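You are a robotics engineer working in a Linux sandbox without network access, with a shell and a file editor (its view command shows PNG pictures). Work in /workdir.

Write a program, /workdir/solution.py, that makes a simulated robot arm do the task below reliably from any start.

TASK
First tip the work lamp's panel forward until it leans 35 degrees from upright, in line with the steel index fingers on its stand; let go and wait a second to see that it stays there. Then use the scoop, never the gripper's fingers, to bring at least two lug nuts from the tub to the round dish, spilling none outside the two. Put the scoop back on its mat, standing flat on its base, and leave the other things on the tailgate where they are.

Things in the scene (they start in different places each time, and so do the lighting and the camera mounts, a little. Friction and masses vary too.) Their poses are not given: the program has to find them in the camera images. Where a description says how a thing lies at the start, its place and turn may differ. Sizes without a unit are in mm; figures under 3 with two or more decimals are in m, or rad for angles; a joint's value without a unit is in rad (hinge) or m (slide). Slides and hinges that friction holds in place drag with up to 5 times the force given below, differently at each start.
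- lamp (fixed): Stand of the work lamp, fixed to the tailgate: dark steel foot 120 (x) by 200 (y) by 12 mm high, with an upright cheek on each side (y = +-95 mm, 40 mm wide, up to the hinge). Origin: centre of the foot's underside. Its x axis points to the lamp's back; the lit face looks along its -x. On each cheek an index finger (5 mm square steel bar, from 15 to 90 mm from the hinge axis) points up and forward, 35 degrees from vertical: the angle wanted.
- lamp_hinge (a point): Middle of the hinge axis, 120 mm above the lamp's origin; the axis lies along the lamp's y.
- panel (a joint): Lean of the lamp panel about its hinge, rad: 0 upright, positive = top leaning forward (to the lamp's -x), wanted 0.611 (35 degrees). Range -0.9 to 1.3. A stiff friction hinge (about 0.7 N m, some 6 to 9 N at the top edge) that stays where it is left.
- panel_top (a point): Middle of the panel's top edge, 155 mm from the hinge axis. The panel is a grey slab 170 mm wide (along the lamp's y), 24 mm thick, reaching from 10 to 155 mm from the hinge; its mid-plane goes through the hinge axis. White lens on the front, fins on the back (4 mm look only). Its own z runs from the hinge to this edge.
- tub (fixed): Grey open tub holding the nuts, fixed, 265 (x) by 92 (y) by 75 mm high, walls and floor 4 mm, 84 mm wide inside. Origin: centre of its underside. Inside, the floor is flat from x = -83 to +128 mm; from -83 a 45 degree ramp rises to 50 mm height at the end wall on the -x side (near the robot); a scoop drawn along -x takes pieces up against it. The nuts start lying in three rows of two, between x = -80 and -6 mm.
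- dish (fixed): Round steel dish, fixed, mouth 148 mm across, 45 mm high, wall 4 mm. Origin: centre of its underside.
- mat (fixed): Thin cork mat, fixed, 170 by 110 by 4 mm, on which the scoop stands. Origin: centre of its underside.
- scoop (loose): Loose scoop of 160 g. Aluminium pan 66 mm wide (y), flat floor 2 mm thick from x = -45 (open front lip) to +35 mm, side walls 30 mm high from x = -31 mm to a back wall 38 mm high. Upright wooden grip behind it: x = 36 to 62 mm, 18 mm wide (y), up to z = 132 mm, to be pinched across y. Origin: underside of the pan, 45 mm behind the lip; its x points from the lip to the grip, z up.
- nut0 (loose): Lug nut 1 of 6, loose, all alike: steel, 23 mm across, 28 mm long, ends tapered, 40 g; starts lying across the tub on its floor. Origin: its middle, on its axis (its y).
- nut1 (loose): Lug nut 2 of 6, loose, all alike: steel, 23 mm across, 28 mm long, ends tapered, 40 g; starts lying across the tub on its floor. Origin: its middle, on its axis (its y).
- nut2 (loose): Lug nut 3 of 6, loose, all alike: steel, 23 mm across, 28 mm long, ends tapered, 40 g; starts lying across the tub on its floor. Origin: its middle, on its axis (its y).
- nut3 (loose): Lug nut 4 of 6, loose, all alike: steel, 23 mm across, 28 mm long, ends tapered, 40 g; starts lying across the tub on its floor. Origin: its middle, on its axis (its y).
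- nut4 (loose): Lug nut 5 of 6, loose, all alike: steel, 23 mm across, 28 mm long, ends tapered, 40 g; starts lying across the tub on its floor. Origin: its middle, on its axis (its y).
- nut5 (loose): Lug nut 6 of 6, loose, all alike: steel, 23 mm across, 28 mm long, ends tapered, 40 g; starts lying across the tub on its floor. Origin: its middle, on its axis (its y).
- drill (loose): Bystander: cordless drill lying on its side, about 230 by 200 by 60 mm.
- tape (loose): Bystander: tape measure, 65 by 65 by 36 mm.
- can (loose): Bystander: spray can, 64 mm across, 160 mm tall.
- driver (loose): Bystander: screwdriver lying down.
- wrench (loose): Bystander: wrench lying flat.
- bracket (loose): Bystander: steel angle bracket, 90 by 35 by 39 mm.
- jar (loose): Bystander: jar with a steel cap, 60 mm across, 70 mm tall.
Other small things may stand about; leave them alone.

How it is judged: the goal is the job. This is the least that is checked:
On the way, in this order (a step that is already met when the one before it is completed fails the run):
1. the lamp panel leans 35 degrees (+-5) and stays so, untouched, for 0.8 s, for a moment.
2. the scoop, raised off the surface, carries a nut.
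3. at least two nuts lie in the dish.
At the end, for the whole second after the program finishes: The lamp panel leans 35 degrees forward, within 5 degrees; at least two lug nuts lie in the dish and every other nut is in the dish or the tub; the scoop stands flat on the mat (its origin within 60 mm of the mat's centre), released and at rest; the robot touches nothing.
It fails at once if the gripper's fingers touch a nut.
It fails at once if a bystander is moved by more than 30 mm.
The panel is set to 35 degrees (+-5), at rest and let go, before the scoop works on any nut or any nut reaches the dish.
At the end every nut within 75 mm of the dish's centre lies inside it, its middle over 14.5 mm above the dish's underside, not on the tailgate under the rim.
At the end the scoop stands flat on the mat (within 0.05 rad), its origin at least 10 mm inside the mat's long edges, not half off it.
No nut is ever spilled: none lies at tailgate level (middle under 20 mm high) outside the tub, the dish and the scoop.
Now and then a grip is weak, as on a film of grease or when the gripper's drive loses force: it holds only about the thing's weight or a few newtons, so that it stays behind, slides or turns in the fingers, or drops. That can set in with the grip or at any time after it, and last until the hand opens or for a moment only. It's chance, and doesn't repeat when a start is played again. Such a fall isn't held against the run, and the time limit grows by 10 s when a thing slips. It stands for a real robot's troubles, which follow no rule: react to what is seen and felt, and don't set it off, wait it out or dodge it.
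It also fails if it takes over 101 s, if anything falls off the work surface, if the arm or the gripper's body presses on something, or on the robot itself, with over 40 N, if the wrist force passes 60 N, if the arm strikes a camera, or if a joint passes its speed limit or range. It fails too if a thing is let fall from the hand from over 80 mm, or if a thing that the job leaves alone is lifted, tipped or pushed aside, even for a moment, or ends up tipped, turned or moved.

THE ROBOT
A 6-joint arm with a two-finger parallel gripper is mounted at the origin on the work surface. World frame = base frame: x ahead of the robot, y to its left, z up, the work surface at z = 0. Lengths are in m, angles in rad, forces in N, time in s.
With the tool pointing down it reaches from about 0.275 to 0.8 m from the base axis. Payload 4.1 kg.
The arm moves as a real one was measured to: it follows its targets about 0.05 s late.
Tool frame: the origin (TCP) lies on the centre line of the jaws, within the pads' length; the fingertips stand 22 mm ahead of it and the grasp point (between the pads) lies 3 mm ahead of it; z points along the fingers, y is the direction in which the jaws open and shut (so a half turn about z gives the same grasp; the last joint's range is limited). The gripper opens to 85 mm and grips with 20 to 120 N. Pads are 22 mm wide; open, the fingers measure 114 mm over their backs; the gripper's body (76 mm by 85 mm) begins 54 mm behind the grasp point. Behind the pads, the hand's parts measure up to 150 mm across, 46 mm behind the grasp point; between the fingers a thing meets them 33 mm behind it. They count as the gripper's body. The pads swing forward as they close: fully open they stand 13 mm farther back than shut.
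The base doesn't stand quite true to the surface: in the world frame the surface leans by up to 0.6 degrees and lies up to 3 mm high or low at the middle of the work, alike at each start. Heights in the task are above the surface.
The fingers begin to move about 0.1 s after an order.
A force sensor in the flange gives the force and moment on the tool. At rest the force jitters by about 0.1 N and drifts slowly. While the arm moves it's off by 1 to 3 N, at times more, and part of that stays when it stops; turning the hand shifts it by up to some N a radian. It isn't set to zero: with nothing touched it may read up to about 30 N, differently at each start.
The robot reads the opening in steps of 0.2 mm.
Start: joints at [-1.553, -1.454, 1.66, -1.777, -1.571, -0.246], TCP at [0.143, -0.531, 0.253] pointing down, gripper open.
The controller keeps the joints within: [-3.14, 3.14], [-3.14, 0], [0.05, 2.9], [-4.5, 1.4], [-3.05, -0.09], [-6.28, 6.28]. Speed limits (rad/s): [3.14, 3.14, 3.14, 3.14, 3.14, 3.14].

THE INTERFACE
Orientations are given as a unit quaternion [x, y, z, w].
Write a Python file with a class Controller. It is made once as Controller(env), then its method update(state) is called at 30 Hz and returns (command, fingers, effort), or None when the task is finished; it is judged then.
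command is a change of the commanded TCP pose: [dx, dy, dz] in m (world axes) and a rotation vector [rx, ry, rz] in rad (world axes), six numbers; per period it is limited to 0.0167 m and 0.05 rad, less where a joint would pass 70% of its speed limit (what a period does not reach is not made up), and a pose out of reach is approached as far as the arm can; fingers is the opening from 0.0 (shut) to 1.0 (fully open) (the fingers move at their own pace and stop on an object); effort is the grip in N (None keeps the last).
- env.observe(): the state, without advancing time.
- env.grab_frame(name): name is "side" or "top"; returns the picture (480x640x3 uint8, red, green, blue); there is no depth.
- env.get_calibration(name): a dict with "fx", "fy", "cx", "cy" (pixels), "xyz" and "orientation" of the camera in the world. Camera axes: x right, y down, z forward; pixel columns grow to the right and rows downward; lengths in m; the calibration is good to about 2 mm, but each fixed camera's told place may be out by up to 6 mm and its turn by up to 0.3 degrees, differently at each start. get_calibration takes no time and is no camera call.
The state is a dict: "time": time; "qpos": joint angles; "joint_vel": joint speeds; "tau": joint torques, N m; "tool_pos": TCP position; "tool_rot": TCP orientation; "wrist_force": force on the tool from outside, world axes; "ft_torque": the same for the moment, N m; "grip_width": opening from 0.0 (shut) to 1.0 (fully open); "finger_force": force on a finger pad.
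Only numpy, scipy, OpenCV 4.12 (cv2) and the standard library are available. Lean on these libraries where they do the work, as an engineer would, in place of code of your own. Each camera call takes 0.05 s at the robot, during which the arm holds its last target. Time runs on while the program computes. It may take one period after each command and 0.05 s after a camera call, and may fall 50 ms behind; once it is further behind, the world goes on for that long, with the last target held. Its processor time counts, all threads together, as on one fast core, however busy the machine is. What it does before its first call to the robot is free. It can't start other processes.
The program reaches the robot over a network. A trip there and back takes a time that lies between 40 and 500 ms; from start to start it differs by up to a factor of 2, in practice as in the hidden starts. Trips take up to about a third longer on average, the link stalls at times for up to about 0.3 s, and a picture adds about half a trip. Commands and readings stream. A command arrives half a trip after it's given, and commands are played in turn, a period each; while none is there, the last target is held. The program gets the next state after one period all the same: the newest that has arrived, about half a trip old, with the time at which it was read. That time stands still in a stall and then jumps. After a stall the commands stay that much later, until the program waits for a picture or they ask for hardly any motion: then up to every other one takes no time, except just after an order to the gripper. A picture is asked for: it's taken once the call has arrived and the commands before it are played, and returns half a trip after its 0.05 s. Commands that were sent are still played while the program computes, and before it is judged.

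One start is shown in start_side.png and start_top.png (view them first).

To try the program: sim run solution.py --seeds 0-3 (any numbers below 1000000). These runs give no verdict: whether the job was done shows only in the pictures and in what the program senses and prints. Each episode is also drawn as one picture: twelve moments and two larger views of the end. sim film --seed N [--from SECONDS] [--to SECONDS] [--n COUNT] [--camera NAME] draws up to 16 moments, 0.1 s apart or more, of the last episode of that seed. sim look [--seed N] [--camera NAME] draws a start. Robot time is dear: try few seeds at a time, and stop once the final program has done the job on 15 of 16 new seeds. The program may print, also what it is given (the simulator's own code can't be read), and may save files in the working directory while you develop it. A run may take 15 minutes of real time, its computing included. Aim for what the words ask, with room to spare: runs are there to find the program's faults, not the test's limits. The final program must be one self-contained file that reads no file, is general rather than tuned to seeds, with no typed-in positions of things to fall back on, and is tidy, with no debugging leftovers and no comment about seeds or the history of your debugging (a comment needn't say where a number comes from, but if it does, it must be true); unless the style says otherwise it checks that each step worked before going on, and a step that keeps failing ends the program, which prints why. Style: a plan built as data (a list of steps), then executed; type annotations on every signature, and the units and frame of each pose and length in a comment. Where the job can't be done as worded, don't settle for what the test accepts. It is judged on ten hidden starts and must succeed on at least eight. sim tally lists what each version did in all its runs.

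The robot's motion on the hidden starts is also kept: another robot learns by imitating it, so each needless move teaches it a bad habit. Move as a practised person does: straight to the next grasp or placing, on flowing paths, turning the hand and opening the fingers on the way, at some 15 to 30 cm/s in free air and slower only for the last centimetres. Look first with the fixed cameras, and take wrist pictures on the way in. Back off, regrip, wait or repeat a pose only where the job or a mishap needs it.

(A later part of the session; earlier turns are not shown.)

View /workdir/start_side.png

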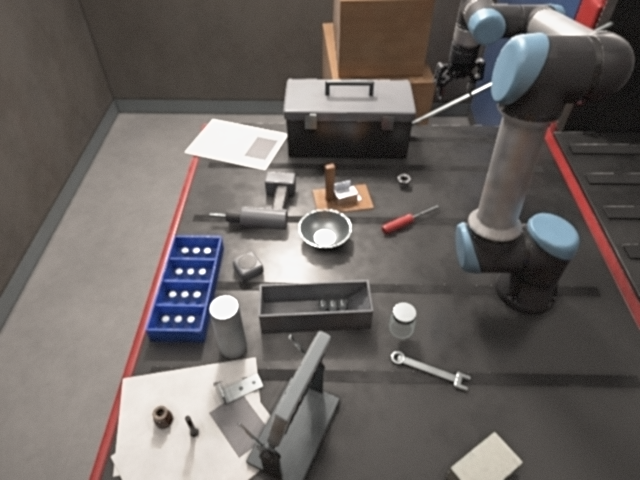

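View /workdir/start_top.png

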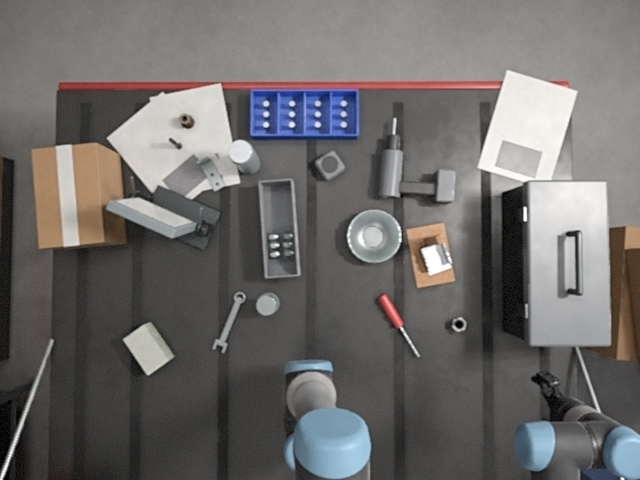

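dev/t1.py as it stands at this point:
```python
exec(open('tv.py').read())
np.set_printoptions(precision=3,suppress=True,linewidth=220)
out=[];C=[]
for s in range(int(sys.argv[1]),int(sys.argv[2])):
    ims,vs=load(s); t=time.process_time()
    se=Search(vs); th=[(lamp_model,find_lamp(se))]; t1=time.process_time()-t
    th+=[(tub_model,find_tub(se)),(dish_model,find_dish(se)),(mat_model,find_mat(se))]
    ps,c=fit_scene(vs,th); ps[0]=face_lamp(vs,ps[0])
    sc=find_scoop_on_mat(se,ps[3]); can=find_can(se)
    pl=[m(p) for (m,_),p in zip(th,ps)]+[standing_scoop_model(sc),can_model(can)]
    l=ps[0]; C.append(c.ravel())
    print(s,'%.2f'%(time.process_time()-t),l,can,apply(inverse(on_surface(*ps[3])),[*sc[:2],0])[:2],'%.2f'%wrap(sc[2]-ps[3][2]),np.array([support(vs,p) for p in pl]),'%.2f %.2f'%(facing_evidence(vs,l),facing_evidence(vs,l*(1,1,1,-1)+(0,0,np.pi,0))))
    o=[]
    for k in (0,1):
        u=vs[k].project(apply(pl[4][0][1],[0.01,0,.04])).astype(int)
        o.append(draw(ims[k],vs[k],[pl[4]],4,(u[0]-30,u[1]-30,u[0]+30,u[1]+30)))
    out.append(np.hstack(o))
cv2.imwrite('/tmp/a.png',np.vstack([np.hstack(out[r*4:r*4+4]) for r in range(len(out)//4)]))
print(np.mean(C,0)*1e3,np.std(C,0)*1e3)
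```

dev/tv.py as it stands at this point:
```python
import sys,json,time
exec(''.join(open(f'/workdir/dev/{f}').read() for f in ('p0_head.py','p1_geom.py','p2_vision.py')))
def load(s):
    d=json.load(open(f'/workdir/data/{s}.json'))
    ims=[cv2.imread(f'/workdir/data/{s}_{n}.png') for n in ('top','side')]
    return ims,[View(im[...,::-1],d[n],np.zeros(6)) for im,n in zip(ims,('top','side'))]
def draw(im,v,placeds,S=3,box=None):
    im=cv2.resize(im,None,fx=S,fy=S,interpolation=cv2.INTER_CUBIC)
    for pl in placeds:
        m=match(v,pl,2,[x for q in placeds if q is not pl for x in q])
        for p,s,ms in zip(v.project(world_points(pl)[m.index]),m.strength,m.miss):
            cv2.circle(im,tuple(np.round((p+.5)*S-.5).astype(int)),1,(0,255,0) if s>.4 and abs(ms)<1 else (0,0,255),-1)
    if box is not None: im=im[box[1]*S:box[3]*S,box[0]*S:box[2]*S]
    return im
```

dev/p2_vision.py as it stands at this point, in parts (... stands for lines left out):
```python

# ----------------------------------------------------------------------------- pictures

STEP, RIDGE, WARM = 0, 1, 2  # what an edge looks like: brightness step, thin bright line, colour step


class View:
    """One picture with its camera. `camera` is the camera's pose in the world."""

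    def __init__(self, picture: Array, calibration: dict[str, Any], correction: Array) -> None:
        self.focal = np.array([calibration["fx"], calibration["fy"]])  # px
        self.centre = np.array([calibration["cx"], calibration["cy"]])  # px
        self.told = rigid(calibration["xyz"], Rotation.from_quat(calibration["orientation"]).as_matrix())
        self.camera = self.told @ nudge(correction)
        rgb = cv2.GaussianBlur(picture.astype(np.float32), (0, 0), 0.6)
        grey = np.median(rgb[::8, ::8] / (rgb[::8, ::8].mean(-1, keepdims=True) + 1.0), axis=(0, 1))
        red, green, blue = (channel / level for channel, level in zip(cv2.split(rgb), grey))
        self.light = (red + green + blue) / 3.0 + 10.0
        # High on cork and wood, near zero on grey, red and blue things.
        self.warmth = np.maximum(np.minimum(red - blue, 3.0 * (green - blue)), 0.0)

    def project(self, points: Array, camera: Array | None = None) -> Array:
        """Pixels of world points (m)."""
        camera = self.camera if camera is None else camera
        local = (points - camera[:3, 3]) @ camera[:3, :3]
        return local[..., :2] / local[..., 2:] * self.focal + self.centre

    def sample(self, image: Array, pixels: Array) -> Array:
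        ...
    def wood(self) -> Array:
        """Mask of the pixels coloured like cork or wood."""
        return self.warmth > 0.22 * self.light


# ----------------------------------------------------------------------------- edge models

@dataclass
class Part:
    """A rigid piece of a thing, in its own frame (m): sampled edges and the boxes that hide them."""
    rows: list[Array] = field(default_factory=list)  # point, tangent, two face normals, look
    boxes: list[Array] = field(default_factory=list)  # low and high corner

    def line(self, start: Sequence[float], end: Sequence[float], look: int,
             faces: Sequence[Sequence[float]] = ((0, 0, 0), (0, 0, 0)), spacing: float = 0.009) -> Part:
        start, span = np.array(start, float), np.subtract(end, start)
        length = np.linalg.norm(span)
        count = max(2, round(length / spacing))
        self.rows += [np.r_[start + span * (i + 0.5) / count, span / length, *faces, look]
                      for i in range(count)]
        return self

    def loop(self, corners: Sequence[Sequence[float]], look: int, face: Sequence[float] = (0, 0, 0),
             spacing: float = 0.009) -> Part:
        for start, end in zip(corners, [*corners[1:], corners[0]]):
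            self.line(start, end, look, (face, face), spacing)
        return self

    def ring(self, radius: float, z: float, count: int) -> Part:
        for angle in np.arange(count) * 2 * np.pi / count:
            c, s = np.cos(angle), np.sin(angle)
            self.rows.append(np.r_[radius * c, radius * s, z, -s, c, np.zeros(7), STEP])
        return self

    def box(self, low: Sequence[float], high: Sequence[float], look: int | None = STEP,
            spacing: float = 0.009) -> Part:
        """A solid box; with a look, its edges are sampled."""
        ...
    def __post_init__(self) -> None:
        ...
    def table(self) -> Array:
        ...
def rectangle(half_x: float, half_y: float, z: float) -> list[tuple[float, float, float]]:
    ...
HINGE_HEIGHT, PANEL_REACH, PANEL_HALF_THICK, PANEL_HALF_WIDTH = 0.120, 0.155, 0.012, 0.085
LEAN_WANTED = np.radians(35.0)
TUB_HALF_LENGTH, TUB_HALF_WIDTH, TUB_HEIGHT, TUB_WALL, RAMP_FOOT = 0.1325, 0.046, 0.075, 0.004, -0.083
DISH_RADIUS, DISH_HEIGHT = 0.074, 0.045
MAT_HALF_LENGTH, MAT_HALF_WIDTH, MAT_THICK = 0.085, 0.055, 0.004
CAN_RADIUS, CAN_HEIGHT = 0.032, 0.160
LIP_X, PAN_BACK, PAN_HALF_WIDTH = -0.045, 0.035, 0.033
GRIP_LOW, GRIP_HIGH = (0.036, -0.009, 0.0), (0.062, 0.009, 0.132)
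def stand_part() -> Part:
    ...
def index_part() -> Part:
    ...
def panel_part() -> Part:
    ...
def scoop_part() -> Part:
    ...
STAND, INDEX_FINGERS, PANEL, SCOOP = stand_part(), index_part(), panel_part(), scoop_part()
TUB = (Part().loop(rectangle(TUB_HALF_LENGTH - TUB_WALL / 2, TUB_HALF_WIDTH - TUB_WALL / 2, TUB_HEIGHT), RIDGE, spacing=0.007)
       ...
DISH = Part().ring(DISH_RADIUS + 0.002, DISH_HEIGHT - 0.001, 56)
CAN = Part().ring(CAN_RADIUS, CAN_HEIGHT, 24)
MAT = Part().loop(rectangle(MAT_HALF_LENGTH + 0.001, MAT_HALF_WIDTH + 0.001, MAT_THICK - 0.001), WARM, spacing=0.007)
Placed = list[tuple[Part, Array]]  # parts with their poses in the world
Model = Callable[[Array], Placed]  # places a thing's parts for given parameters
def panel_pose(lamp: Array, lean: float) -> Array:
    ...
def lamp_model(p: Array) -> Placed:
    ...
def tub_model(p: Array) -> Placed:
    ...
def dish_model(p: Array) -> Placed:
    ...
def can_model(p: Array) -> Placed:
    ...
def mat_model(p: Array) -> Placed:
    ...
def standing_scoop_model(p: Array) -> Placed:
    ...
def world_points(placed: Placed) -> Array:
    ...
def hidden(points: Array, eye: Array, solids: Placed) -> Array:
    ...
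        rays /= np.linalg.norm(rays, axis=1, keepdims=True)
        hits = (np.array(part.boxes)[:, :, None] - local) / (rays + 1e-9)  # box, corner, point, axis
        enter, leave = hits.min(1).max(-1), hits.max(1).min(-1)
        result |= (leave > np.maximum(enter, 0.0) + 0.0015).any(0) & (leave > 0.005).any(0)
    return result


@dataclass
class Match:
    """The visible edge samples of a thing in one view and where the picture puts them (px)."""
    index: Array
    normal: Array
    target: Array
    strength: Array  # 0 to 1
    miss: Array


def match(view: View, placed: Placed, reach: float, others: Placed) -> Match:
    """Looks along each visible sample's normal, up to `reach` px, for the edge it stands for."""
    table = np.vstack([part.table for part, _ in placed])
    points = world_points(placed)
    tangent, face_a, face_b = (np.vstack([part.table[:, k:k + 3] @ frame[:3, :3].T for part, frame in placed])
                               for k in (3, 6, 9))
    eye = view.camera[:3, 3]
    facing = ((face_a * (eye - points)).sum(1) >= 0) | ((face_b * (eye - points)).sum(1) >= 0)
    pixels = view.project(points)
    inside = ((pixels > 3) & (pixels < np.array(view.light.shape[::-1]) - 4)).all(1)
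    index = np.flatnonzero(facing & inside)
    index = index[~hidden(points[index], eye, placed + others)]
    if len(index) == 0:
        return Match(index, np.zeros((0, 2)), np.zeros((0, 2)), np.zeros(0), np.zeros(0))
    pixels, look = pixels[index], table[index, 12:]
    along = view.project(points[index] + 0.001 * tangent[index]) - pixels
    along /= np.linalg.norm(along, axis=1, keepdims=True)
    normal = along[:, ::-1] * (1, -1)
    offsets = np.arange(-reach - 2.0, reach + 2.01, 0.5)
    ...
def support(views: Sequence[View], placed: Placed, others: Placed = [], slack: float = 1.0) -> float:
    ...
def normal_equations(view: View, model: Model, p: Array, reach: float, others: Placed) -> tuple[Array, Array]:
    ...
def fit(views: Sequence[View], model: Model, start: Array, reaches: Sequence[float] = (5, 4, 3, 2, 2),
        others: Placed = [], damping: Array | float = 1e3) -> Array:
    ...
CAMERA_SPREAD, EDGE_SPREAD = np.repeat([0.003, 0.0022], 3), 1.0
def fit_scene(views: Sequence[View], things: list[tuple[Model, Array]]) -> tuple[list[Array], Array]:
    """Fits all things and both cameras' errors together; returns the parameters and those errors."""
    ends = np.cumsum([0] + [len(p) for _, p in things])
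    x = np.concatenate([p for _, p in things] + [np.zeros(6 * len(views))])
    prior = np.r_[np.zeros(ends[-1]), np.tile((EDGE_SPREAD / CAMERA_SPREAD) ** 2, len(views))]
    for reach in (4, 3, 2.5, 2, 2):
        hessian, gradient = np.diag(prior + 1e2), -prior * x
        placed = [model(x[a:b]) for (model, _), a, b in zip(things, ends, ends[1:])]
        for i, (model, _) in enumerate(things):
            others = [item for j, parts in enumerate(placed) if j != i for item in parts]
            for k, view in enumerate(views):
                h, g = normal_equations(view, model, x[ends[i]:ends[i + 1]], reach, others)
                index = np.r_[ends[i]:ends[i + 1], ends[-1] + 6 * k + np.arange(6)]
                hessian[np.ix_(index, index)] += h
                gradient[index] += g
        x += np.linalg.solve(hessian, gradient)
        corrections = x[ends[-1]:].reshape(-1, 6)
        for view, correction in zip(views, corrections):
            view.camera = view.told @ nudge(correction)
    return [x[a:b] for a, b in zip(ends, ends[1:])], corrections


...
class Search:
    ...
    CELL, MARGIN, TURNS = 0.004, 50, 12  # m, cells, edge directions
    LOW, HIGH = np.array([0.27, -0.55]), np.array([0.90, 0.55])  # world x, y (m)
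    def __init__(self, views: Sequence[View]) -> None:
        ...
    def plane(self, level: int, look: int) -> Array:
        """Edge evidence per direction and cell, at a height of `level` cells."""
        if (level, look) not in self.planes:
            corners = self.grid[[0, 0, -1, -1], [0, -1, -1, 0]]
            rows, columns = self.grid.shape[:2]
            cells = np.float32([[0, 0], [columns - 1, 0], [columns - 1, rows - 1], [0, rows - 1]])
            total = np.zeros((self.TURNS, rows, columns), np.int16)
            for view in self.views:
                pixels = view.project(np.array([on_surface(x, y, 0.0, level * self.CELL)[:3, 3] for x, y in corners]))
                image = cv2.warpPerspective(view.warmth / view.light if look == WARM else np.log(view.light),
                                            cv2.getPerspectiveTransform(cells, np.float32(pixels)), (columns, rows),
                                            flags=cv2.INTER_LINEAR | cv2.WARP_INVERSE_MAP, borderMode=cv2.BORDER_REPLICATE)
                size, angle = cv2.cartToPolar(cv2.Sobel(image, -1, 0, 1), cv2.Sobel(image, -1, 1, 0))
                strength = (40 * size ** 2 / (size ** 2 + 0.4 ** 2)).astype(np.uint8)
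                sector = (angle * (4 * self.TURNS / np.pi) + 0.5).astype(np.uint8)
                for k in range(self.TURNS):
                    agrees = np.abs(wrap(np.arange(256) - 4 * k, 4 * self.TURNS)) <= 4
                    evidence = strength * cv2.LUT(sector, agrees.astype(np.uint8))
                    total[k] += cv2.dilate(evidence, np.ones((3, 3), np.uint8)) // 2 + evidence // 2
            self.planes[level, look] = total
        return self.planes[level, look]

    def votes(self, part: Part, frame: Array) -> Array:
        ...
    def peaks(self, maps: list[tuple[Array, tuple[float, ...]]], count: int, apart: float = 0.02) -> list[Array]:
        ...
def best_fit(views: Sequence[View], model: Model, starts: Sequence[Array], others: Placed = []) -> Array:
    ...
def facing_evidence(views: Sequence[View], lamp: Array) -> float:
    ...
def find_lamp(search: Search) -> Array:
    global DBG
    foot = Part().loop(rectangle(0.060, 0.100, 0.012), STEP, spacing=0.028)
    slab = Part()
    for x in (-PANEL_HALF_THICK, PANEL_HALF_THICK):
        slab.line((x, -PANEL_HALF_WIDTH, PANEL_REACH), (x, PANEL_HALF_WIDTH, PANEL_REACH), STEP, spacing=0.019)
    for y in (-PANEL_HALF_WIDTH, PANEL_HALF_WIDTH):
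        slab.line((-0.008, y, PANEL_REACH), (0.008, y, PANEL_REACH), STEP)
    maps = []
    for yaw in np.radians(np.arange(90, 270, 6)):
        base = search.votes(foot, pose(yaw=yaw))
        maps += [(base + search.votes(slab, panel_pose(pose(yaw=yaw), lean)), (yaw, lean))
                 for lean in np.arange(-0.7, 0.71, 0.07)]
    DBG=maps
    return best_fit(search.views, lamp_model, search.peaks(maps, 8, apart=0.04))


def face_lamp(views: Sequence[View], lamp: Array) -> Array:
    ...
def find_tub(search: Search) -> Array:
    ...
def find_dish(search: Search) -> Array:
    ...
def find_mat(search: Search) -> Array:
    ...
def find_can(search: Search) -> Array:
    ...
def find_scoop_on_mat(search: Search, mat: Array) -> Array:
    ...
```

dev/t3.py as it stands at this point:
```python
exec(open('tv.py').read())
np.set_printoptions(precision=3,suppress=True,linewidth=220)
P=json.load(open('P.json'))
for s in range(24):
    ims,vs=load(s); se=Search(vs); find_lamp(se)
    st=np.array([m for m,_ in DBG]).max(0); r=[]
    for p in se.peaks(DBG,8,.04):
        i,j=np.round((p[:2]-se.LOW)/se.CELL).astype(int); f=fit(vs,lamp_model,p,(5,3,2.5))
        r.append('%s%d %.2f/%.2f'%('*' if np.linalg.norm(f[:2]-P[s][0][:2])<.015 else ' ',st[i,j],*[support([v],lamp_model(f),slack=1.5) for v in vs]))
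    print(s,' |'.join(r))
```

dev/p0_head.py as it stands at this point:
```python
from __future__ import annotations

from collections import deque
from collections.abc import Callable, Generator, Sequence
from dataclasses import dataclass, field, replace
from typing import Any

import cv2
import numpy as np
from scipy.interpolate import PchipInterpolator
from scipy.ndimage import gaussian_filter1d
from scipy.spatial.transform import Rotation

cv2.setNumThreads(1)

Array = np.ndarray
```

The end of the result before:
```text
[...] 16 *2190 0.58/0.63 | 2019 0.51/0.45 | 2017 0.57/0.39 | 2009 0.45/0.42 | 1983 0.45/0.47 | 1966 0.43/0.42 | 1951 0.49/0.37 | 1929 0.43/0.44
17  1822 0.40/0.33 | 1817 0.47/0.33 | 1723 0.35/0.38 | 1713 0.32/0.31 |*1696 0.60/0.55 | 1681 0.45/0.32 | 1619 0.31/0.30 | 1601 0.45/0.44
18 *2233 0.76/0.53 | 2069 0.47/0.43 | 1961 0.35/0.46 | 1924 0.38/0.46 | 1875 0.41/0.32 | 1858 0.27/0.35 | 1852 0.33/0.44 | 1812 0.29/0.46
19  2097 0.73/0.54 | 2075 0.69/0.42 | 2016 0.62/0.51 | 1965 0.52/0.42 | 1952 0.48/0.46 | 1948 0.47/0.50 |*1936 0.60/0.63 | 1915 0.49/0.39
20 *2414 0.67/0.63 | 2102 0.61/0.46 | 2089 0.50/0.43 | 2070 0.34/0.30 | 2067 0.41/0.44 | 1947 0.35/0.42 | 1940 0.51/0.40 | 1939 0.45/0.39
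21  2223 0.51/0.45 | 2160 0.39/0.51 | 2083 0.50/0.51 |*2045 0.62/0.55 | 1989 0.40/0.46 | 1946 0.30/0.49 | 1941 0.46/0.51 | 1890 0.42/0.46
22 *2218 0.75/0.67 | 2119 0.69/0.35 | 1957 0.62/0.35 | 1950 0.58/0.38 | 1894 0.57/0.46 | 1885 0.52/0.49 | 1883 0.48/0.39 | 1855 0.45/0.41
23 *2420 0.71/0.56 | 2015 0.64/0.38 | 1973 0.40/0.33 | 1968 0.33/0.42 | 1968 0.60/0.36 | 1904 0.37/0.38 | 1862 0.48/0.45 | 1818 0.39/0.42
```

```bash
cd /workdir/dev; python3 - <<'E'
s=open('p2_vision.py').read()
a=s.index("            total = np.zeros((self.TURNS, rows"); b=s.index("    def votes")
s=s[:a]+'''            layers = []
            for view in self.views:
                pixels = view.project(np.array([on_surface(x, y, 0.0, level * self.CELL)[:3, 3] for x, y in corners]))
                image = cv2.warpPerspective(view.warmth / view.light if look == WARM else np.log(view.light / view.usual),
                                            cv2.getPerspectiveTransform(cells, np.float32(pixels)), (columns, rows),
                                            flags=cv2.INTER_LINEAR | cv2.WARP_INVERSE_MAP, borderMode=cv2.BORDER_REPLICATE)
                layers.append(self.tones(image) if look in (PALE, DARK) else self.edges(image))
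            layers = np.array(layers, np.int16)
            plane = layers.sum(0, dtype=np.int16) // 2 + layers.min(0)
            self.planes[level, look] = 80 - plane if look == DARK else plane
        return self.planes[level, look]

    def edges(self, image: Array) -> list[Array]:
        size, angle = cv2.cartToPolar(cv2.Sobel(image, -1, 0, 1), cv2.Sobel(image, -1, 1, 0))
        strength = (40 * size ** 2 / (size ** 2 + 0.4 ** 2)).astype(np.uint8)
        sector = (angle * (4 * self.TURNS / np.pi) + 0.5).astype(np.uint8)
        layers = []
        for k in range(self.TURNS):
            agrees = np.abs(wrap(np.arange(256) - 4 * k, 4 * self.TURNS)) <= 4
            evidence = strength * cv2.LUT(sector, agrees.astype(np.uint8))
            layers.append(cv2.dilate(evidence, np.ones((3, 3), np.uint8)) // 2 + evidence // 2)
        return layers

    def tones(self, image: Array) -> list[Array]:
        return [(40 * paleness(image)).astype(np.uint8)] * self.TURNS

'''+s[b:]
s=s.replace("STEP, RIDGE, WARM = 0, 1, 2  # what an edge looks like: brightness step, thin bright line, colour step",
'''# What a sample of a model looks like: a brightness step, a thin bright line, a step to or from
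# the colour of wood, or (in the coarse search only) a pale or a dark surface.
STEP, RIDGE, WARM, PALE, DARK = range(5)


def paleness(log_light: Array) -> Array:
    """0 for the tailgate's tone to 1 for pale grey, from the log of brightness over the usual."""
    return np.clip((log_light - 0.1) / 0.35, 0.0, 1.0)''')
s=s.replace("        # High on cork","        self.usual = float(np.median(self.light[::8, ::8]))\n        # High on cork")
s=s.replace('''    maps = []
    for yaw in np.radians(np.arange(90''','''    slab.line((0.0, -PANEL_HALF_WIDTH, PANEL_REACH), (0.0, PANEL_HALF_WIDTH, PANEL_REACH), PALE, spacing=0.019)
    foot.loop(rectangle(0.048, 0.088, 0.012), DARK, spacing=0.05)
    maps = []
    for yaw in np.radians(np.arange(90''')
open('p2_vision.py','w').write(s)
s=open('t3.py').read()
s=s.replace("se=Search(vs); find_lamp(se)","se=Search(vs); fit_scene(vs,[(tub_model,find_tub(se)),(dish_model,find_dish(se)),(mat_model,find_mat(se))]); se=Search(vs); find_lamp(se)")
open('t3.py','w').write(s)
E
python3 t3.py
```

```text
0 *3771 0.77/0.68 | 3487 0.39/0.42 | 3319 0.46/0.33 | 3037 0.40/0.31 | 3024 0.48/0.53 | 2942 0.59/0.51 | 2936 0.49/0.42 | 2933 0.28/0.24
1 *3813 0.76/0.64 | 3446 0.31/0.30 | 3057 0.53/0.36 | 3025 0.58/0.41 | 2888 0.46/0.38 | 2852 0.24/0.28 | 2848 0.46/0.42 | 2782 0.44/0.38
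2 *3375 0.78/0.69 | 2845 0.40/0.33 | 2678 0.48/0.34 | 2653 0.56/0.38 | 2643 0.44/0.29 | 2620 0.42/0.36 | 2608 0.52/0.31 | 2595 0.45/0.41
3 *3118 0.74/0.64 | 3059 0.32/0.27 | 2771 0.48/0.35 | 2758 0.35/0.37 | 2709 0.61/0.32 | 2677 0.39/0.32 | 2666 0.60/0.30 | 2635 0.34/0.20
4 *4004 0.76/0.67 | 3543 0.42/0.45 | 3323 0.51/0.37 | 3220 0.35/0.36 | 3120 0.60/0.43 | 3065 0.55/0.43 | 2944 0.21/0.35 | 2894 0.27/0.28
5 *3729 0.76/0.71 | 3353 0.35/0.34 | 3022 0.49/0.42 | 2966 0.48/0.59 | 2925 0.52/0.38 | 2791 0.36/0.33 | 2758 0.24/0.25 | 2685 0.47/0.45
6 *3499 0.72/0.76 | 3046 0.50/0.47 | 3028 0.55/0.50 | 2947 0.55/0.50 | 2900 0.36/0.28 | 2787 0.42/0.45 | 2764 0.35/0.44 | 2685 0.49/0.52
7 *3971 0.72/0.74 | 3322 0.42/0.39 | 3122 0.58/0.42 | 3098 0.52/0.53 | 3090 0.67/0.42 | 3006 0.42/0.50 | 2991 0.48/0.39 | 2884 0.39/0.35
8 *3562 0.75/0.67 | 3387 0.49/0.35 | 3058 0.40/0.27 | 3044 0.35/0.36 | 2934 0.40/0.42 | 2918 0.58/0.45 | 2910 0.49/0.54 | 2846 0.54/0.42
9 *3673 0.73/0.56 | 3322 0.44/0.34 | 3111 0.59/0.43 | 2903 0.31/0.19 | 2867 0.52/0.31 | 2786 0.41/0.31 | 2668 0.48/0.36 | 2642 0.37/0.33
10 *3775 0.70/0.71 | 3261 0.56/0.29 | 3124 0.49/0.35 | 3056 0.40/0.22 | 2862 0.30/0.13 | 2797 0.48/0.38 | 2742 0.28/0.16 | 2702 0.35/0.36
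11 *3454 0.77/0.72 | 3063 0.46/0.28 | 3024 0.45/0.25 | 2837 0.36/0.24 | 2820 0.58/0.41 | 2809 0.47/0.44 | 2776 0.52/0.41 | 2753 0.41/0.20
12 *3729 0.74/0.69 | 3324 0.31/0.36 | 3280 0.52/0.40 | 2997 0.27/0.23 | 2967 0.31/0.37 | 2956 0.40/0.39 | 2948 0.38/0.35 | 2947 0.45/0.39
13 *3493 0.74/0.73 | 3186 0.42/0.32 | 3168 0.43/0.34 | 2905 0.19/0.18 | 2888 0.35/0.26 | 2821 0.53/0.45 | 2814 0.57/0.48 | 2711 0.29/0.22
14 *3393 0.78/0.74 | 3073 0.46/0.34 | 2886 0.28/0.21 | 2843 0.59/0.45 | 2806 0.43/0.65 | 2771 0.43/0.65 | 2740 0.36/0.42 | 2722 0.34/0.28
15 *3626 0.74/0.69 | 2855 0.45/0.35 | 2791 0.40/0.49 | 2752 0.28/0.15 | 2700 0.51/0.66 | 2686 0.32/0.44 | 2653 0.52/0.48 | 2597 0.36/0.35
16  3174 0.39/0.46 | 3167 0.43/0.47 |*3146 0.70/0.73 | 3043 0.33/0.25 | 3019 0.33/0.28 | 2924 0.28/0.51 | 2832 0.46/0.34 | 2828 0.28/0.47
17 *2962 0.69/0.69 | 2667 0.39/0.28 | 2628 0.53/0.41 | 2563 0.36/0.31 | 2527 0.35/0.38 | 2482 0.33/0.24 | 2482 0.32/0.41 | 2436 0.34/0.29
18 *3725 0.76/0.68 | 3390 0.35/0.36 | 3192 0.40/0.40 | 3188 0.34/0.29 | 2962 0.55/0.44 | 2891 0.41/0.26 | 2866 0.30/0.28 | 2853 0.62/0.51
19  3203 0.44/0.44 | 3083 0.38/0.40 |*3029 0.64/0.61 | 2974 0.26/0.28 | 2928 0.34/0.32 | 2912 0.37/0.29 | 2806 0.30/0.47 | 2797 0.57/0.46
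20 *3986 0.79/0.74 | 3654 0.42/0.33 | 3335 0.54/0.35 | 3179 0.51/0.47 | 3161 0.50/0.40 | 2982 0.48/0.49 | 2980 0.29/0.31 | 2881 0.35/0.32
21 *3177 0.72/0.63 | 2988 0.55/0.50 | 2946 0.47/0.53 | 2923 0.54/0.47 | 2912 0.52/0.52 | 2818 0.42/0.49 | 2816 0.34/0.29 | 2737 0.35/0.29
22 *3561 0.84/0.69 | 3141 0.29/0.24 | 3030 0.62/0.48 | 2983 0.57/0.48 | 2880 0.54/0.34 | 2815 0.46/0.30 | 2811 0.54/0.40 | 2795 0.27/0.22
23 *3810 0.74/0.68 | 3463 0.53/0.38 | 3169 0.65/0.47 | 3052 0.57/0.54 | 3009 0.39/0.32 | 3009 0.36/0.36 | 2933 0.41/0.40 | 2907 0.53/0.33
```

```bash
cd /workdir/dev; python3 - <<'E'
s=open('p2_vision.py').read()
s=s.replace("    global DBG\n","").replace("    DBG=maps\n","").replace("search.peaks(maps, 8, apart=0.04)","search.peaks(maps, 16, apart=0.03)")
s+='''

@dataclass
class Scene:
    """Model parameters of the things that stay put, and the errors of the top and side cameras."""
    lamp: Array
    tub: Array
    dish: Array
    mat: Array
    can: Array
    corrections: Array


def find_scene(views: Sequence[View]) -> tuple[Scene, Array]:
    """The scene and the standing scoop's world x, y (m) and yaw (rad); corrects the views' cameras."""
    search = Search(views)
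    things = [(tub_model, find_tub(search)), (dish_model, find_dish(search)), (mat_model, find_mat(search))]
    (tub, dish, mat), _ = fit_scene(views, things)
    search = Search(views)
    lamp = face_lamp(views, find_lamp(search))
    things = [(lamp_model, lamp), (tub_model, tub), (dish_model, dish), (mat_model, mat)]
    (lamp, tub, dish, mat), corrections = fit_scene(views, things)
    return Scene(lamp, tub, dish, mat, find_can(search), corrections), find_scoop_on_mat(search, mat)
'''
s=s.replace('''    x = np.concatenate([p for _, p in things] + [np.zeros(6 * len(views))])''','''    x = np.concatenate([p for _, p in things] + [view.correction for view in views])''')
s=s.replace("            view.camera = view.told @ nudge(correction)","            view.correct(correction)")
s=s.replace("        self.camera = self.told @ nudge(correction)\n","        self.correct(correction)\n")
s=s.replace("    def project(",'''    def correct(self, correction: Array) -> None:
        """Sets the camera's error: shift (m) and turn (rad) in its told frame."""
        self.correction, self.camera = correction.copy(), self.told @ nudge(correction)

    def project(''')
open('p2_vision.py','w').write(s)
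s=open('t1.py').read()
a=s.index("    se=Search"); b=s.index("    l=ps[0]")
s=s[:a]+'''    S,sc=find_scene(vs); ps=[S.lamp,S.tub,S.dish,S.mat]; can=S.can; c=S.corrections
    pl=[lamp_model(S.lamp),tub_model(S.tub),dish_model(S.dish),mat_model(S.mat),standing_scoop_model(sc),can_model(can)]
'''+s[b:]
open('t1.py','w').write(s)
E
OPENBLAS_NUM_THREADS=1 python3 t1.py 0 24
```

View /tmp/a.png

```text
0 1.29 [0.523 0.284 3.179 0.037] [0.688 0.146] [-0.011 -0.009] 0.04 [0.636 0.89  0.831 0.79  0.613 0.668] 1.25 0.10
1 1.33 [ 0.577  0.261  3.036 -0.343] [0.878 0.252] [-0.003 -0.007] 0.10 [0.618 0.882 0.84  0.84  0.629 0.55 ] 0.48 0.12
2 1.29 [ 0.412  0.316  3.49  -0.394] [0.738 0.122] [-0.014  0.007] -0.05 [0.648 0.931 0.867 0.837 0.587 0.714] 0.43 0.09
3 1.39 [ 0.47   0.255  3.011 -0.523] [0.739 0.145] [0.004 0.001] -0.17 [0.6   0.868 0.9   0.822 0.556 0.705] 0.54 0.23
4 1.36 [ 0.526  0.324  3.26  -0.109] [0.734 0.132] [ 0.015 -0.006] 0.13 [0.655 0.871 0.846 0.792 0.548 0.702] 0.63 0.15
5 1.24 [ 0.573  0.325  3.353 -0.034] [0.724 0.122] [-0.002  0.002] 0.16 [0.672 0.919 0.858 0.839 0.593 0.658] 1.53 0.19
6 1.29 [0.498 0.312 2.769 0.174] [0.761 0.23 ] [-0.008  0.006] 2.99 [0.684 0.887 0.845 0.839 0.493 0.542] 3.03 0.08
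7 1.31 [0.628 0.252 3.097 0.115] [0.736 0.058] [-0.007 -0.013] -0.02 [0.67  0.871 0.843 0.789 0.521 0.795] 3.28 0.15
8 1.27 [0.471 0.368 3.647 0.1  ] [0.715 0.146] [0.003 0.004] 0.15 [0.634 0.939 0.913 0.834 0.562 0.746] 2.87 0.27
9 1.21 [ 0.627  0.314  2.884 -0.038] [0.871 0.262] [-0.024 -0.011] 0.02 [0.622 0.88  0.81  0.763 0.599 0.513] 1.18 0.10
10 1.25 [ 0.534  0.262  2.539 -0.194] [0.705 0.137] [ 0.009 -0.014] 0.05 [0.632 0.807 0.866 0.741 0.504 0.67 ] 0.54 0.11
11 1.35 [ 0.453  0.267  2.994 -0.474] [0.731 0.116] [ 0.063 -0.008] 1.41 [0.678 0.934 0.924 0.851 0.289 0.691] 0.79 0.19
12 1.35 [ 0.574  0.269  3.09  -0.131] [0.636 0.073] [0.005 0.   ] 0.14 [0.643 0.894 0.897 0.741 0.639 0.771] 0.63 0.09
13 1.30 [0.378 0.349 3.154 0.066] [0.872 0.241] [0.009 0.007] 0.00 [0.666 0.869 0.83  0.757 0.574 0.52 ] 0.21 0.05
14 1.30 [ 0.578  0.379  3.54  -0.077] [0.745 0.198] [0.005 0.008] -0.00 [0.687 0.948 0.935 0.852 0.556 0.723] 0.89 0.31
15 1.28 [ 0.604  0.335  2.617 -0.143] [0.817 0.245] [-0.009 -0.   ] -0.10 [0.642 0.934 0.939 0.723 0.587 0.637] 1.25 0.16
16 1.25 [ 0.545  0.3    2.888 -0.401] [0.739 0.108] [-0.01  -0.005] 0.04 [0.631 0.926 0.882 0.669 0.54  0.724] 0.50 0.18
17 1.17 [ 0.442  0.343  3.187 -0.414] [0.692 0.14 ] [ 0.004 -0.012] -0.11 [0.63  0.915 0.831 0.699 0.594 0.653] 0.48 0.13
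18 1.17 [0.375 0.372 2.708 0.172] [0.712 0.013] [0.006 0.002] -0.16 [0.719 0.575 0.837 0.832 0.621 0.707] 1.63 0.04
19 1.30 [ 0.558  0.385  3.209 -0.339] [0.74  0.132] [-0.002  0.004] -0.21 [0.604 0.93  0.893 0.61  0.571 0.783] 0.26 0.09
20 1.26 [ 0.488  0.349  3.241 -0.268] [0.706 0.174] [-0.005 -0.01 ] -3.00 [0.689 0.947 0.946 0.778 0.494 0.659] 0.71 0.32
21 1.34 [ 0.394  0.301  3.283 -0.49 ] [0.724 0.129] [-0.013  0.01 ] -0.10 [0.595 0.868 0.848 0.849 0.585 0.743] 0.45 0.15
22 1.33 [ 0.478  0.394  3.001 -0.216] [0.683 0.184] [-0.01  -0.008] -0.00 [0.701 0.912 0.882 0.814 0.532 0.638] 0.57 0.14
23 1.32 [ 0.519  0.362  2.885 -0.03 ] [0.726 0.113] [ 0.005 -0.008] 0.13 [0.698 0.957 0.924 0.804 0.555 0.883] 0.57 0.19
[-0.194 -0.457 -5.916 -0.008  0.024 -0.672  0.06  -3.182 -2.905 -0.865  0.374  0.587] [1.41  1.534 1.331 1.294 0.978 1.635 1.478 1.643 1.792 1.378 1.265 1.612]
```

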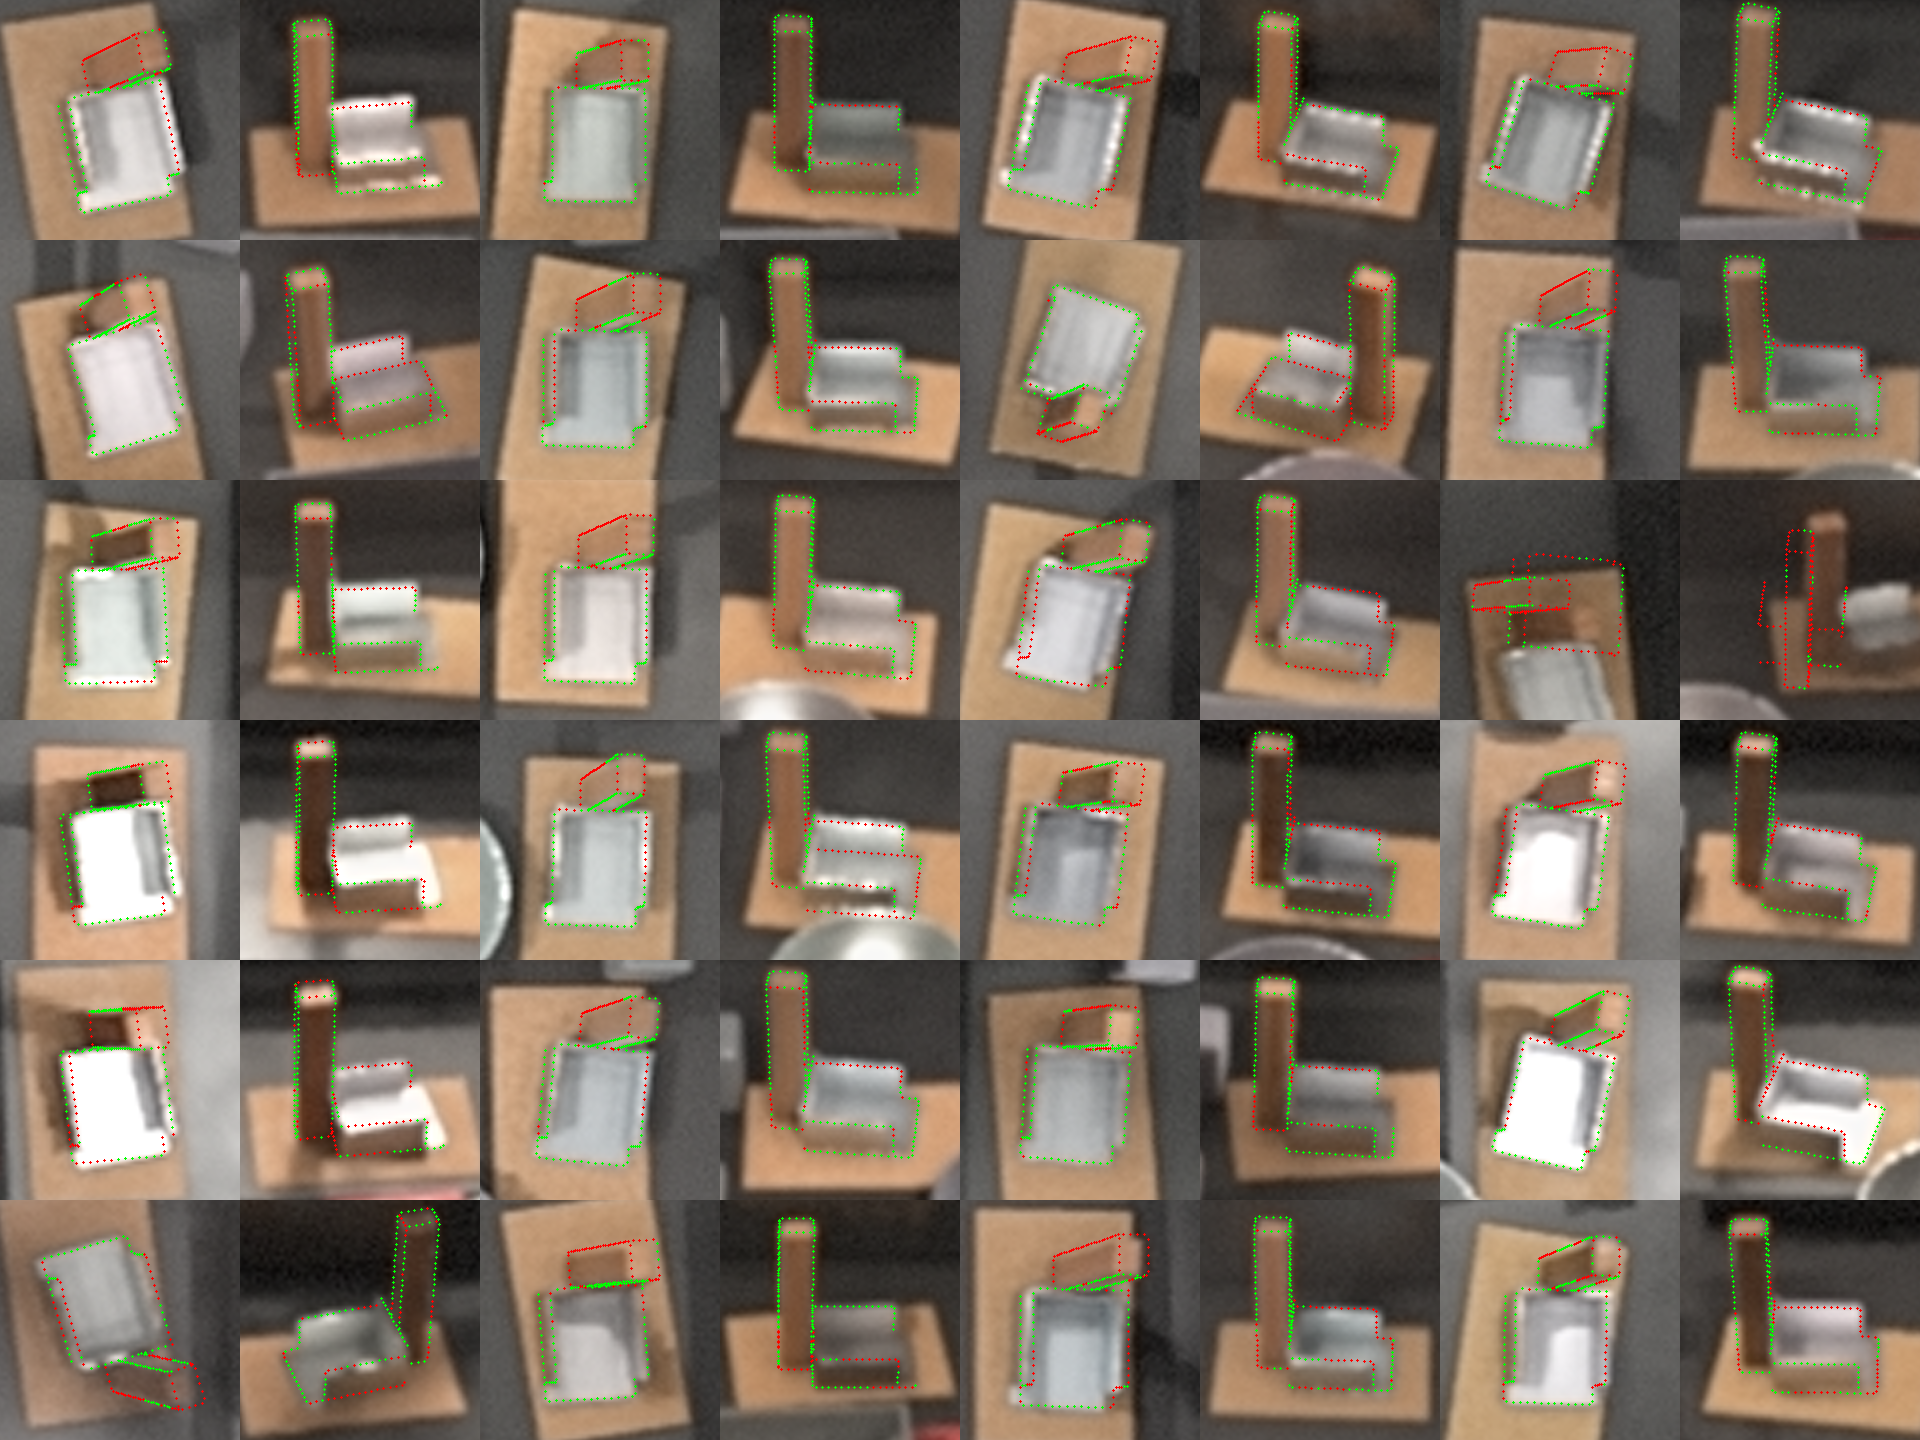

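```bash
cd /workdir/dev; cat > p3_arm.py <<'E'

# ----------------------------------------------------------------------------- the arm

PERIOD = 1.0 / 30.0  # s
FREE_SPEED, TURN_SPEED = 0.30, 1.2  # m/s, rad/s
FULL_OPENING = 0.085  # m
HAND_DOWN = np.diag([1.0, -1.0, -1.0, 1.0])  # turns a z-up frame into a tool frame pointing down

Command = tuple[Array, float, float]
Action = Generator[Command, None, Any]


@dataclass(frozen=True)
class Via:
    """A world pose to pass, and the speeds (m/s, rad/s) of the leg that leads to it."""
    frame: Array
    speed: float = FREE_SPEED
    turn: float = TURN_SPEED


def trajectory(start: Array, vias: Sequence[Via], blend: float) -> list[Array]:
    """World poses, one a period, through the vias, with corners and ends smoothed over `blend` (s)."""
    frames = np.array([start] + [via.frame for via in vias])
    rotations = Rotation.from_matrix(frames[:, :3, :3])
    lengths = np.linalg.norm(np.diff(frames[:, :3, 3], axis=0), axis=1)
    angles = (rotations[:-1].inv() * rotations[1:]).magnitude()
    times = np.cumsum([0.0] + [max(length / via.speed, angle / via.turn, 1e-3)
                               for length, angle, via in zip(lengths, angles, vias)])
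    pad = round(2.5 * blend / PERIOD)
    ticks = np.clip(np.arange(-pad, np.ceil(times[-1] / PERIOD) + pad + 1) * PERIOD, 0.0, times[-1])
    quaternions = Slerp(times, rotations)(ticks).as_quat()
    quaternions[1:] *= np.cumprod(np.sign((quaternions[1:] * quaternions[:-1]).sum(1)))[:, None]
    places = np.column_stack([np.interp(ticks, times, frames[:, k, 3]) for k in range(3)])
    smooth = gaussian_filter1d(np.hstack([places, quaternions]), blend / PERIOD, axis=0, mode="nearest", truncate=2.5)
    return [rigid(xyz, matrix) for xyz, matrix in zip(smooth[1:, :3], Rotation.from_quat(smooth[1:, 3:]).as_matrix())]


class Arm:
    """Turns paths into commands and keeps track of the commanded tool pose."""

    def __init__(self, state: dict[str, Any]) -> None:
        self.forces: deque[Array] = deque(maxlen=3)
        self.sense(state)
        self.target = self.tool  # commanded tool pose, world
        self.opening, self.effort = FULL_OPENING, 40.0  # m, N

    def sense(self, state: dict[str, Any]) -> None:
        self.state = state
        self.forces.append(np.array(state["wrist_force"]))

    @property
    def tool(self) -> Array:
        """Measured tool pose, world."""
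        return rigid(self.state["tool_pos"], Rotation.from_quat(self.state["tool_rot"]).as_matrix())

    @property
    def force(self) -> Array:
        """Wrist force (N, world axes), with the sensor's offset still in it."""
        return np.mean(self.forces, axis=0)

    @property
    def width(self) -> float:
        """Measured opening, m."""
        return self.state["grip_width"] * FULL_OPENING

    def command(self, target: Array) -> Command:
        """One period's step towards a tool pose (world)."""
        shift = target[:3, 3] - self.target[:3, 3]
        turn = Rotation.from_matrix(target[:3, :3] @ self.target[:3, :3].T).as_rotvec()
        scale = max(1.0, np.linalg.norm(shift) / 0.016, np.linalg.norm(turn) / 0.049)
        shift, turn = shift / scale, turn / scale
        self.target = rigid(self.target[:3, 3] + shift, Rotation.from_rotvec(turn).as_matrix() @ self.target[:3, :3])
        return np.r_[shift, turn], self.opening / FULL_OPENING, self.effort

    def move(self, vias: Sequence[Via], carried: Array = np.eye(4), blend: float = 0.12,
             until: Callable[[], bool] = lambda: False) -> Action:
        """Leads the frame `carried` (given in the tool frame) through the vias; True if `until` stopped it."""
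        back = inverse(carried)
        for frame in trajectory(self.target @ carried, vias, blend):
            if until():
                return True
            yield self.command(frame @ back)
        return False

    def hold(self, seconds: float) -> Action:
        for _ in range(round(seconds / PERIOD)):
            yield self.command(self.target)
E
sed -i 's/import Rotation$/import Rotation, Slerp/; /Pchip/d' p0_head.py
cat > x1.py <<'E'

import json,pickle
class Controller:
    def __init__(s, env):
        s.env=env; s.arm=Arm(env.observe()); s.g=s.run(); s.log=[]; s.tag=''
        s.key='%d'%(env.get_calibration('top')['xyz'][0]*1e8); s.pics=[]
    def look(s,tag,names=('top','side')):
        vs=[]
        for n in names:
            im=s.env.grab_frame(n); c=s.env.get_calibration(n)
            k=('top','side').index(n)
            vs.append(View(im,c,s.sc.corrections[k] if hasattr(s,'sc') else np.zeros(6)))
            s.pics.append((tag,n,im,c,s.arm.target.copy(),s.env.observe()))
        return vs
    def update(s,st):
        s.arm.sense(st); s.log.append((s.tag,st,s.arm.target.copy()))
        c=next(s.g,None)
        if c is None:
            pickle.dump((s.log,s.pics,s.sc.__dict__,s.sp,s.held),open(f'/workdir/data/x{s.key}.pk','wb')); print('KEY',s.key)
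        return c
    def touch(s,tag,held):
        a=s.arm; s.tag=tag; yield from a.hold(.5); f0=a.force
        T=a.target@held; T[2,3]-=.02
        yield from a.move([Via(T,.006)],held,until=lambda:(a.force-f0)[2]>5)
        yield from a.hold(.4)
        print(tag,'f',(a.force-f0).round(1),'meas',(a.tool@held)[:3,3].round(4),'cmd',(a.target@held)[:3,3].round(4))
    def run(s):
        a=s.arm; vs=s.look('start'); s.sc,s.sp=find_scene(vs); sc=s.sc; print(sc.lamp,sc.tub,sc.dish,sc.mat,s.sp)
        L=on_surface(*sc.lamp[:3])
        def tip(lean,gap=0,up=0):
            P=panel_pose(L,lean)
            c=apply(P,[.012,0,.135]) if lean>0 else apply(P,[.012,0,.155])-.02*UP
            return pose(c+(0.011+gap)*L[:3,0]+(0.022+up)*UP,wrap(sc.lamp[2],np.pi))@HAND_DOWN
        a.opening=0; l0=sc.lamp[3]
        s.tag='go'
        A=tip(l0,.03,.06)
        yield from a.move([Via(pose((.33,-.3,.33),-.7)@HAND_DOWN),Via(pose((.38,0,.34),-.2)@HAND_DOWN),Via(A),Via(tip(l0,.015),.12)])
        s.tag='push'
        yield from a.move([Via(tip(l),.07) for l in np.linspace(l0,LEAN_WANTED,14)])
        s.tag='off'
        yield from a.move([Via(tip(LEAN_WANTED,.04,.04),.15)])
        vs=s.look('lamp')
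        m=lambda p:lamp_model(np.r_[sc.lamp[:3],p])
        print('lean',np.degrees(best_fit(vs[1:],m,[[l] for l in np.arange(.4,.8,.05)])),np.degrees(best_fit(vs[:1],m,[[l] for l in np.arange(.4,.8,.05)])))
        S=on_surface(*s.sp,MAT_THICK); G=pose((.049,0,.115))@HAND_DOWN; s.held=held=inverse(G)
        a.opening=.05; s.tag='toscoop'
        up=lambda T,z:pose((0,0,z))@T
        mid=a.target.copy(); mid[:2,3]=(mid[:2,3]+S[:2,3])/2; mid[2,3]=.3
        yield from a.move([Via(up(mid,0)),Via(up(S@G,.08)),Via(S@G,.1)])
        s.tag='close'; a.opening=0; a.effort=100
        yield from a.hold(1.)
        s.look('grasp',['side'])
        s.tag='lift'
        yield from a.move([Via(up(S,.008),.05)],held)
        yield from s.touch('mat',held)
        Tb=on_surface(*sc.tub,TUB_WALL)
        yield from a.move([Via(up(S,.18),.2),Via(Tb@pose((.055,0,.18))),Via(Tb@pose((.055,0,.09)))],held)
        s.look('over')
        yield from a.move([Via(Tb@pose((.055,0,.008)),.08)],held)
        yield from s.touch('tub',held)
        z=(inverse(Tb)@a.target@held)[2,3]+.002
        lip=held@pose((LIP_X,0,0))
        s.tag='scoop'
        yield from a.move([Via(Tb@pose((.01,0,z)),.02),Via(Tb@pose((-.075,0,z)),.05),Via(Tb@pose((-.1,0,z+.028),pitch=.22),.04,.4),Via(Tb@pose((-.1,0,.11),pitch=.3),.08,.4)],lip)
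        s.look('full')
        D=on_surface(*sc.dish,sc.tub[2])
        s.tag='carry'
        yield from a.move([Via(D@pose((-.0,0,.11),pitch=.3),.15),Via(D@pose((0,0,.055),pitch=0),.08,.6)],lip)
        s.tag='pour'
        yield from a.move([Via(D@pose((0.005,0,.035),pitch=-.3),.05,.5),Via(D@pose((0.015,0,.035),pitch=-.65),.05,.5),Via(D@pose((0.03,0,.06),pitch=-.65),.05,.5),Via(D@pose((0.0,0,.11),pitch=0),.1,.9)],lip)
        s.look('poured')
        s.tag='back'
        yield from a.move([Via(up(S,.11)),Via(up(S,.008),.1)],held)
        yield from s.touch('mat2',held)
        a.opening=.05
        yield from a.hold(.6)
        yield from a.move([Via(up(a.target,.08),.15)])
        s.look('end')
E
cat p0_head.py p1_geom.py p2_vision.py p3_arm.py x1.py > ../exp.py; cd ..; sim run exp.py --seeds 2
```

```text
seed 2: ran (48.28 s, 0.94 s of it while the program computed)
  peaks (forces smoothed over 0.04 s; joint_speed as a share of its limit): {'wrist_N': 21.5, 'joint_speed': 0.47}
  printed:
    [ 0.41218266  0.31628411  3.48958548 -0.39388533] [ 0.53453019  0.0874966  -0.08236214] [ 0.5706397  -0.11306345] [ 0.51913038 -0.4305076  -0.15744165] [ 0.50673764 -0.42115297 -0.20475453]
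    lean [34.84007583] [35.03097199]
    mat f [-2.3  5.3 20. ] meas [ 0.5073 -0.4215  0.0038] cmd [ 0.5067 -0.4212  0.0022]
    tub f [-5.6  0.1 21.1] meas [5.902e-01 8.300e-02 1.000e-04] cmd [ 0.5893  0.083  -0.0014]
    mat2 f [ 0.9  4.  17.6] meas [ 0.5075 -0.4215  0.0041] cmd [ 0.5067 -0.4212  0.0026]
    KEY 43828700
seed 2 drawn, picture: /workdir/pics/film_27_2.png
1 run
```

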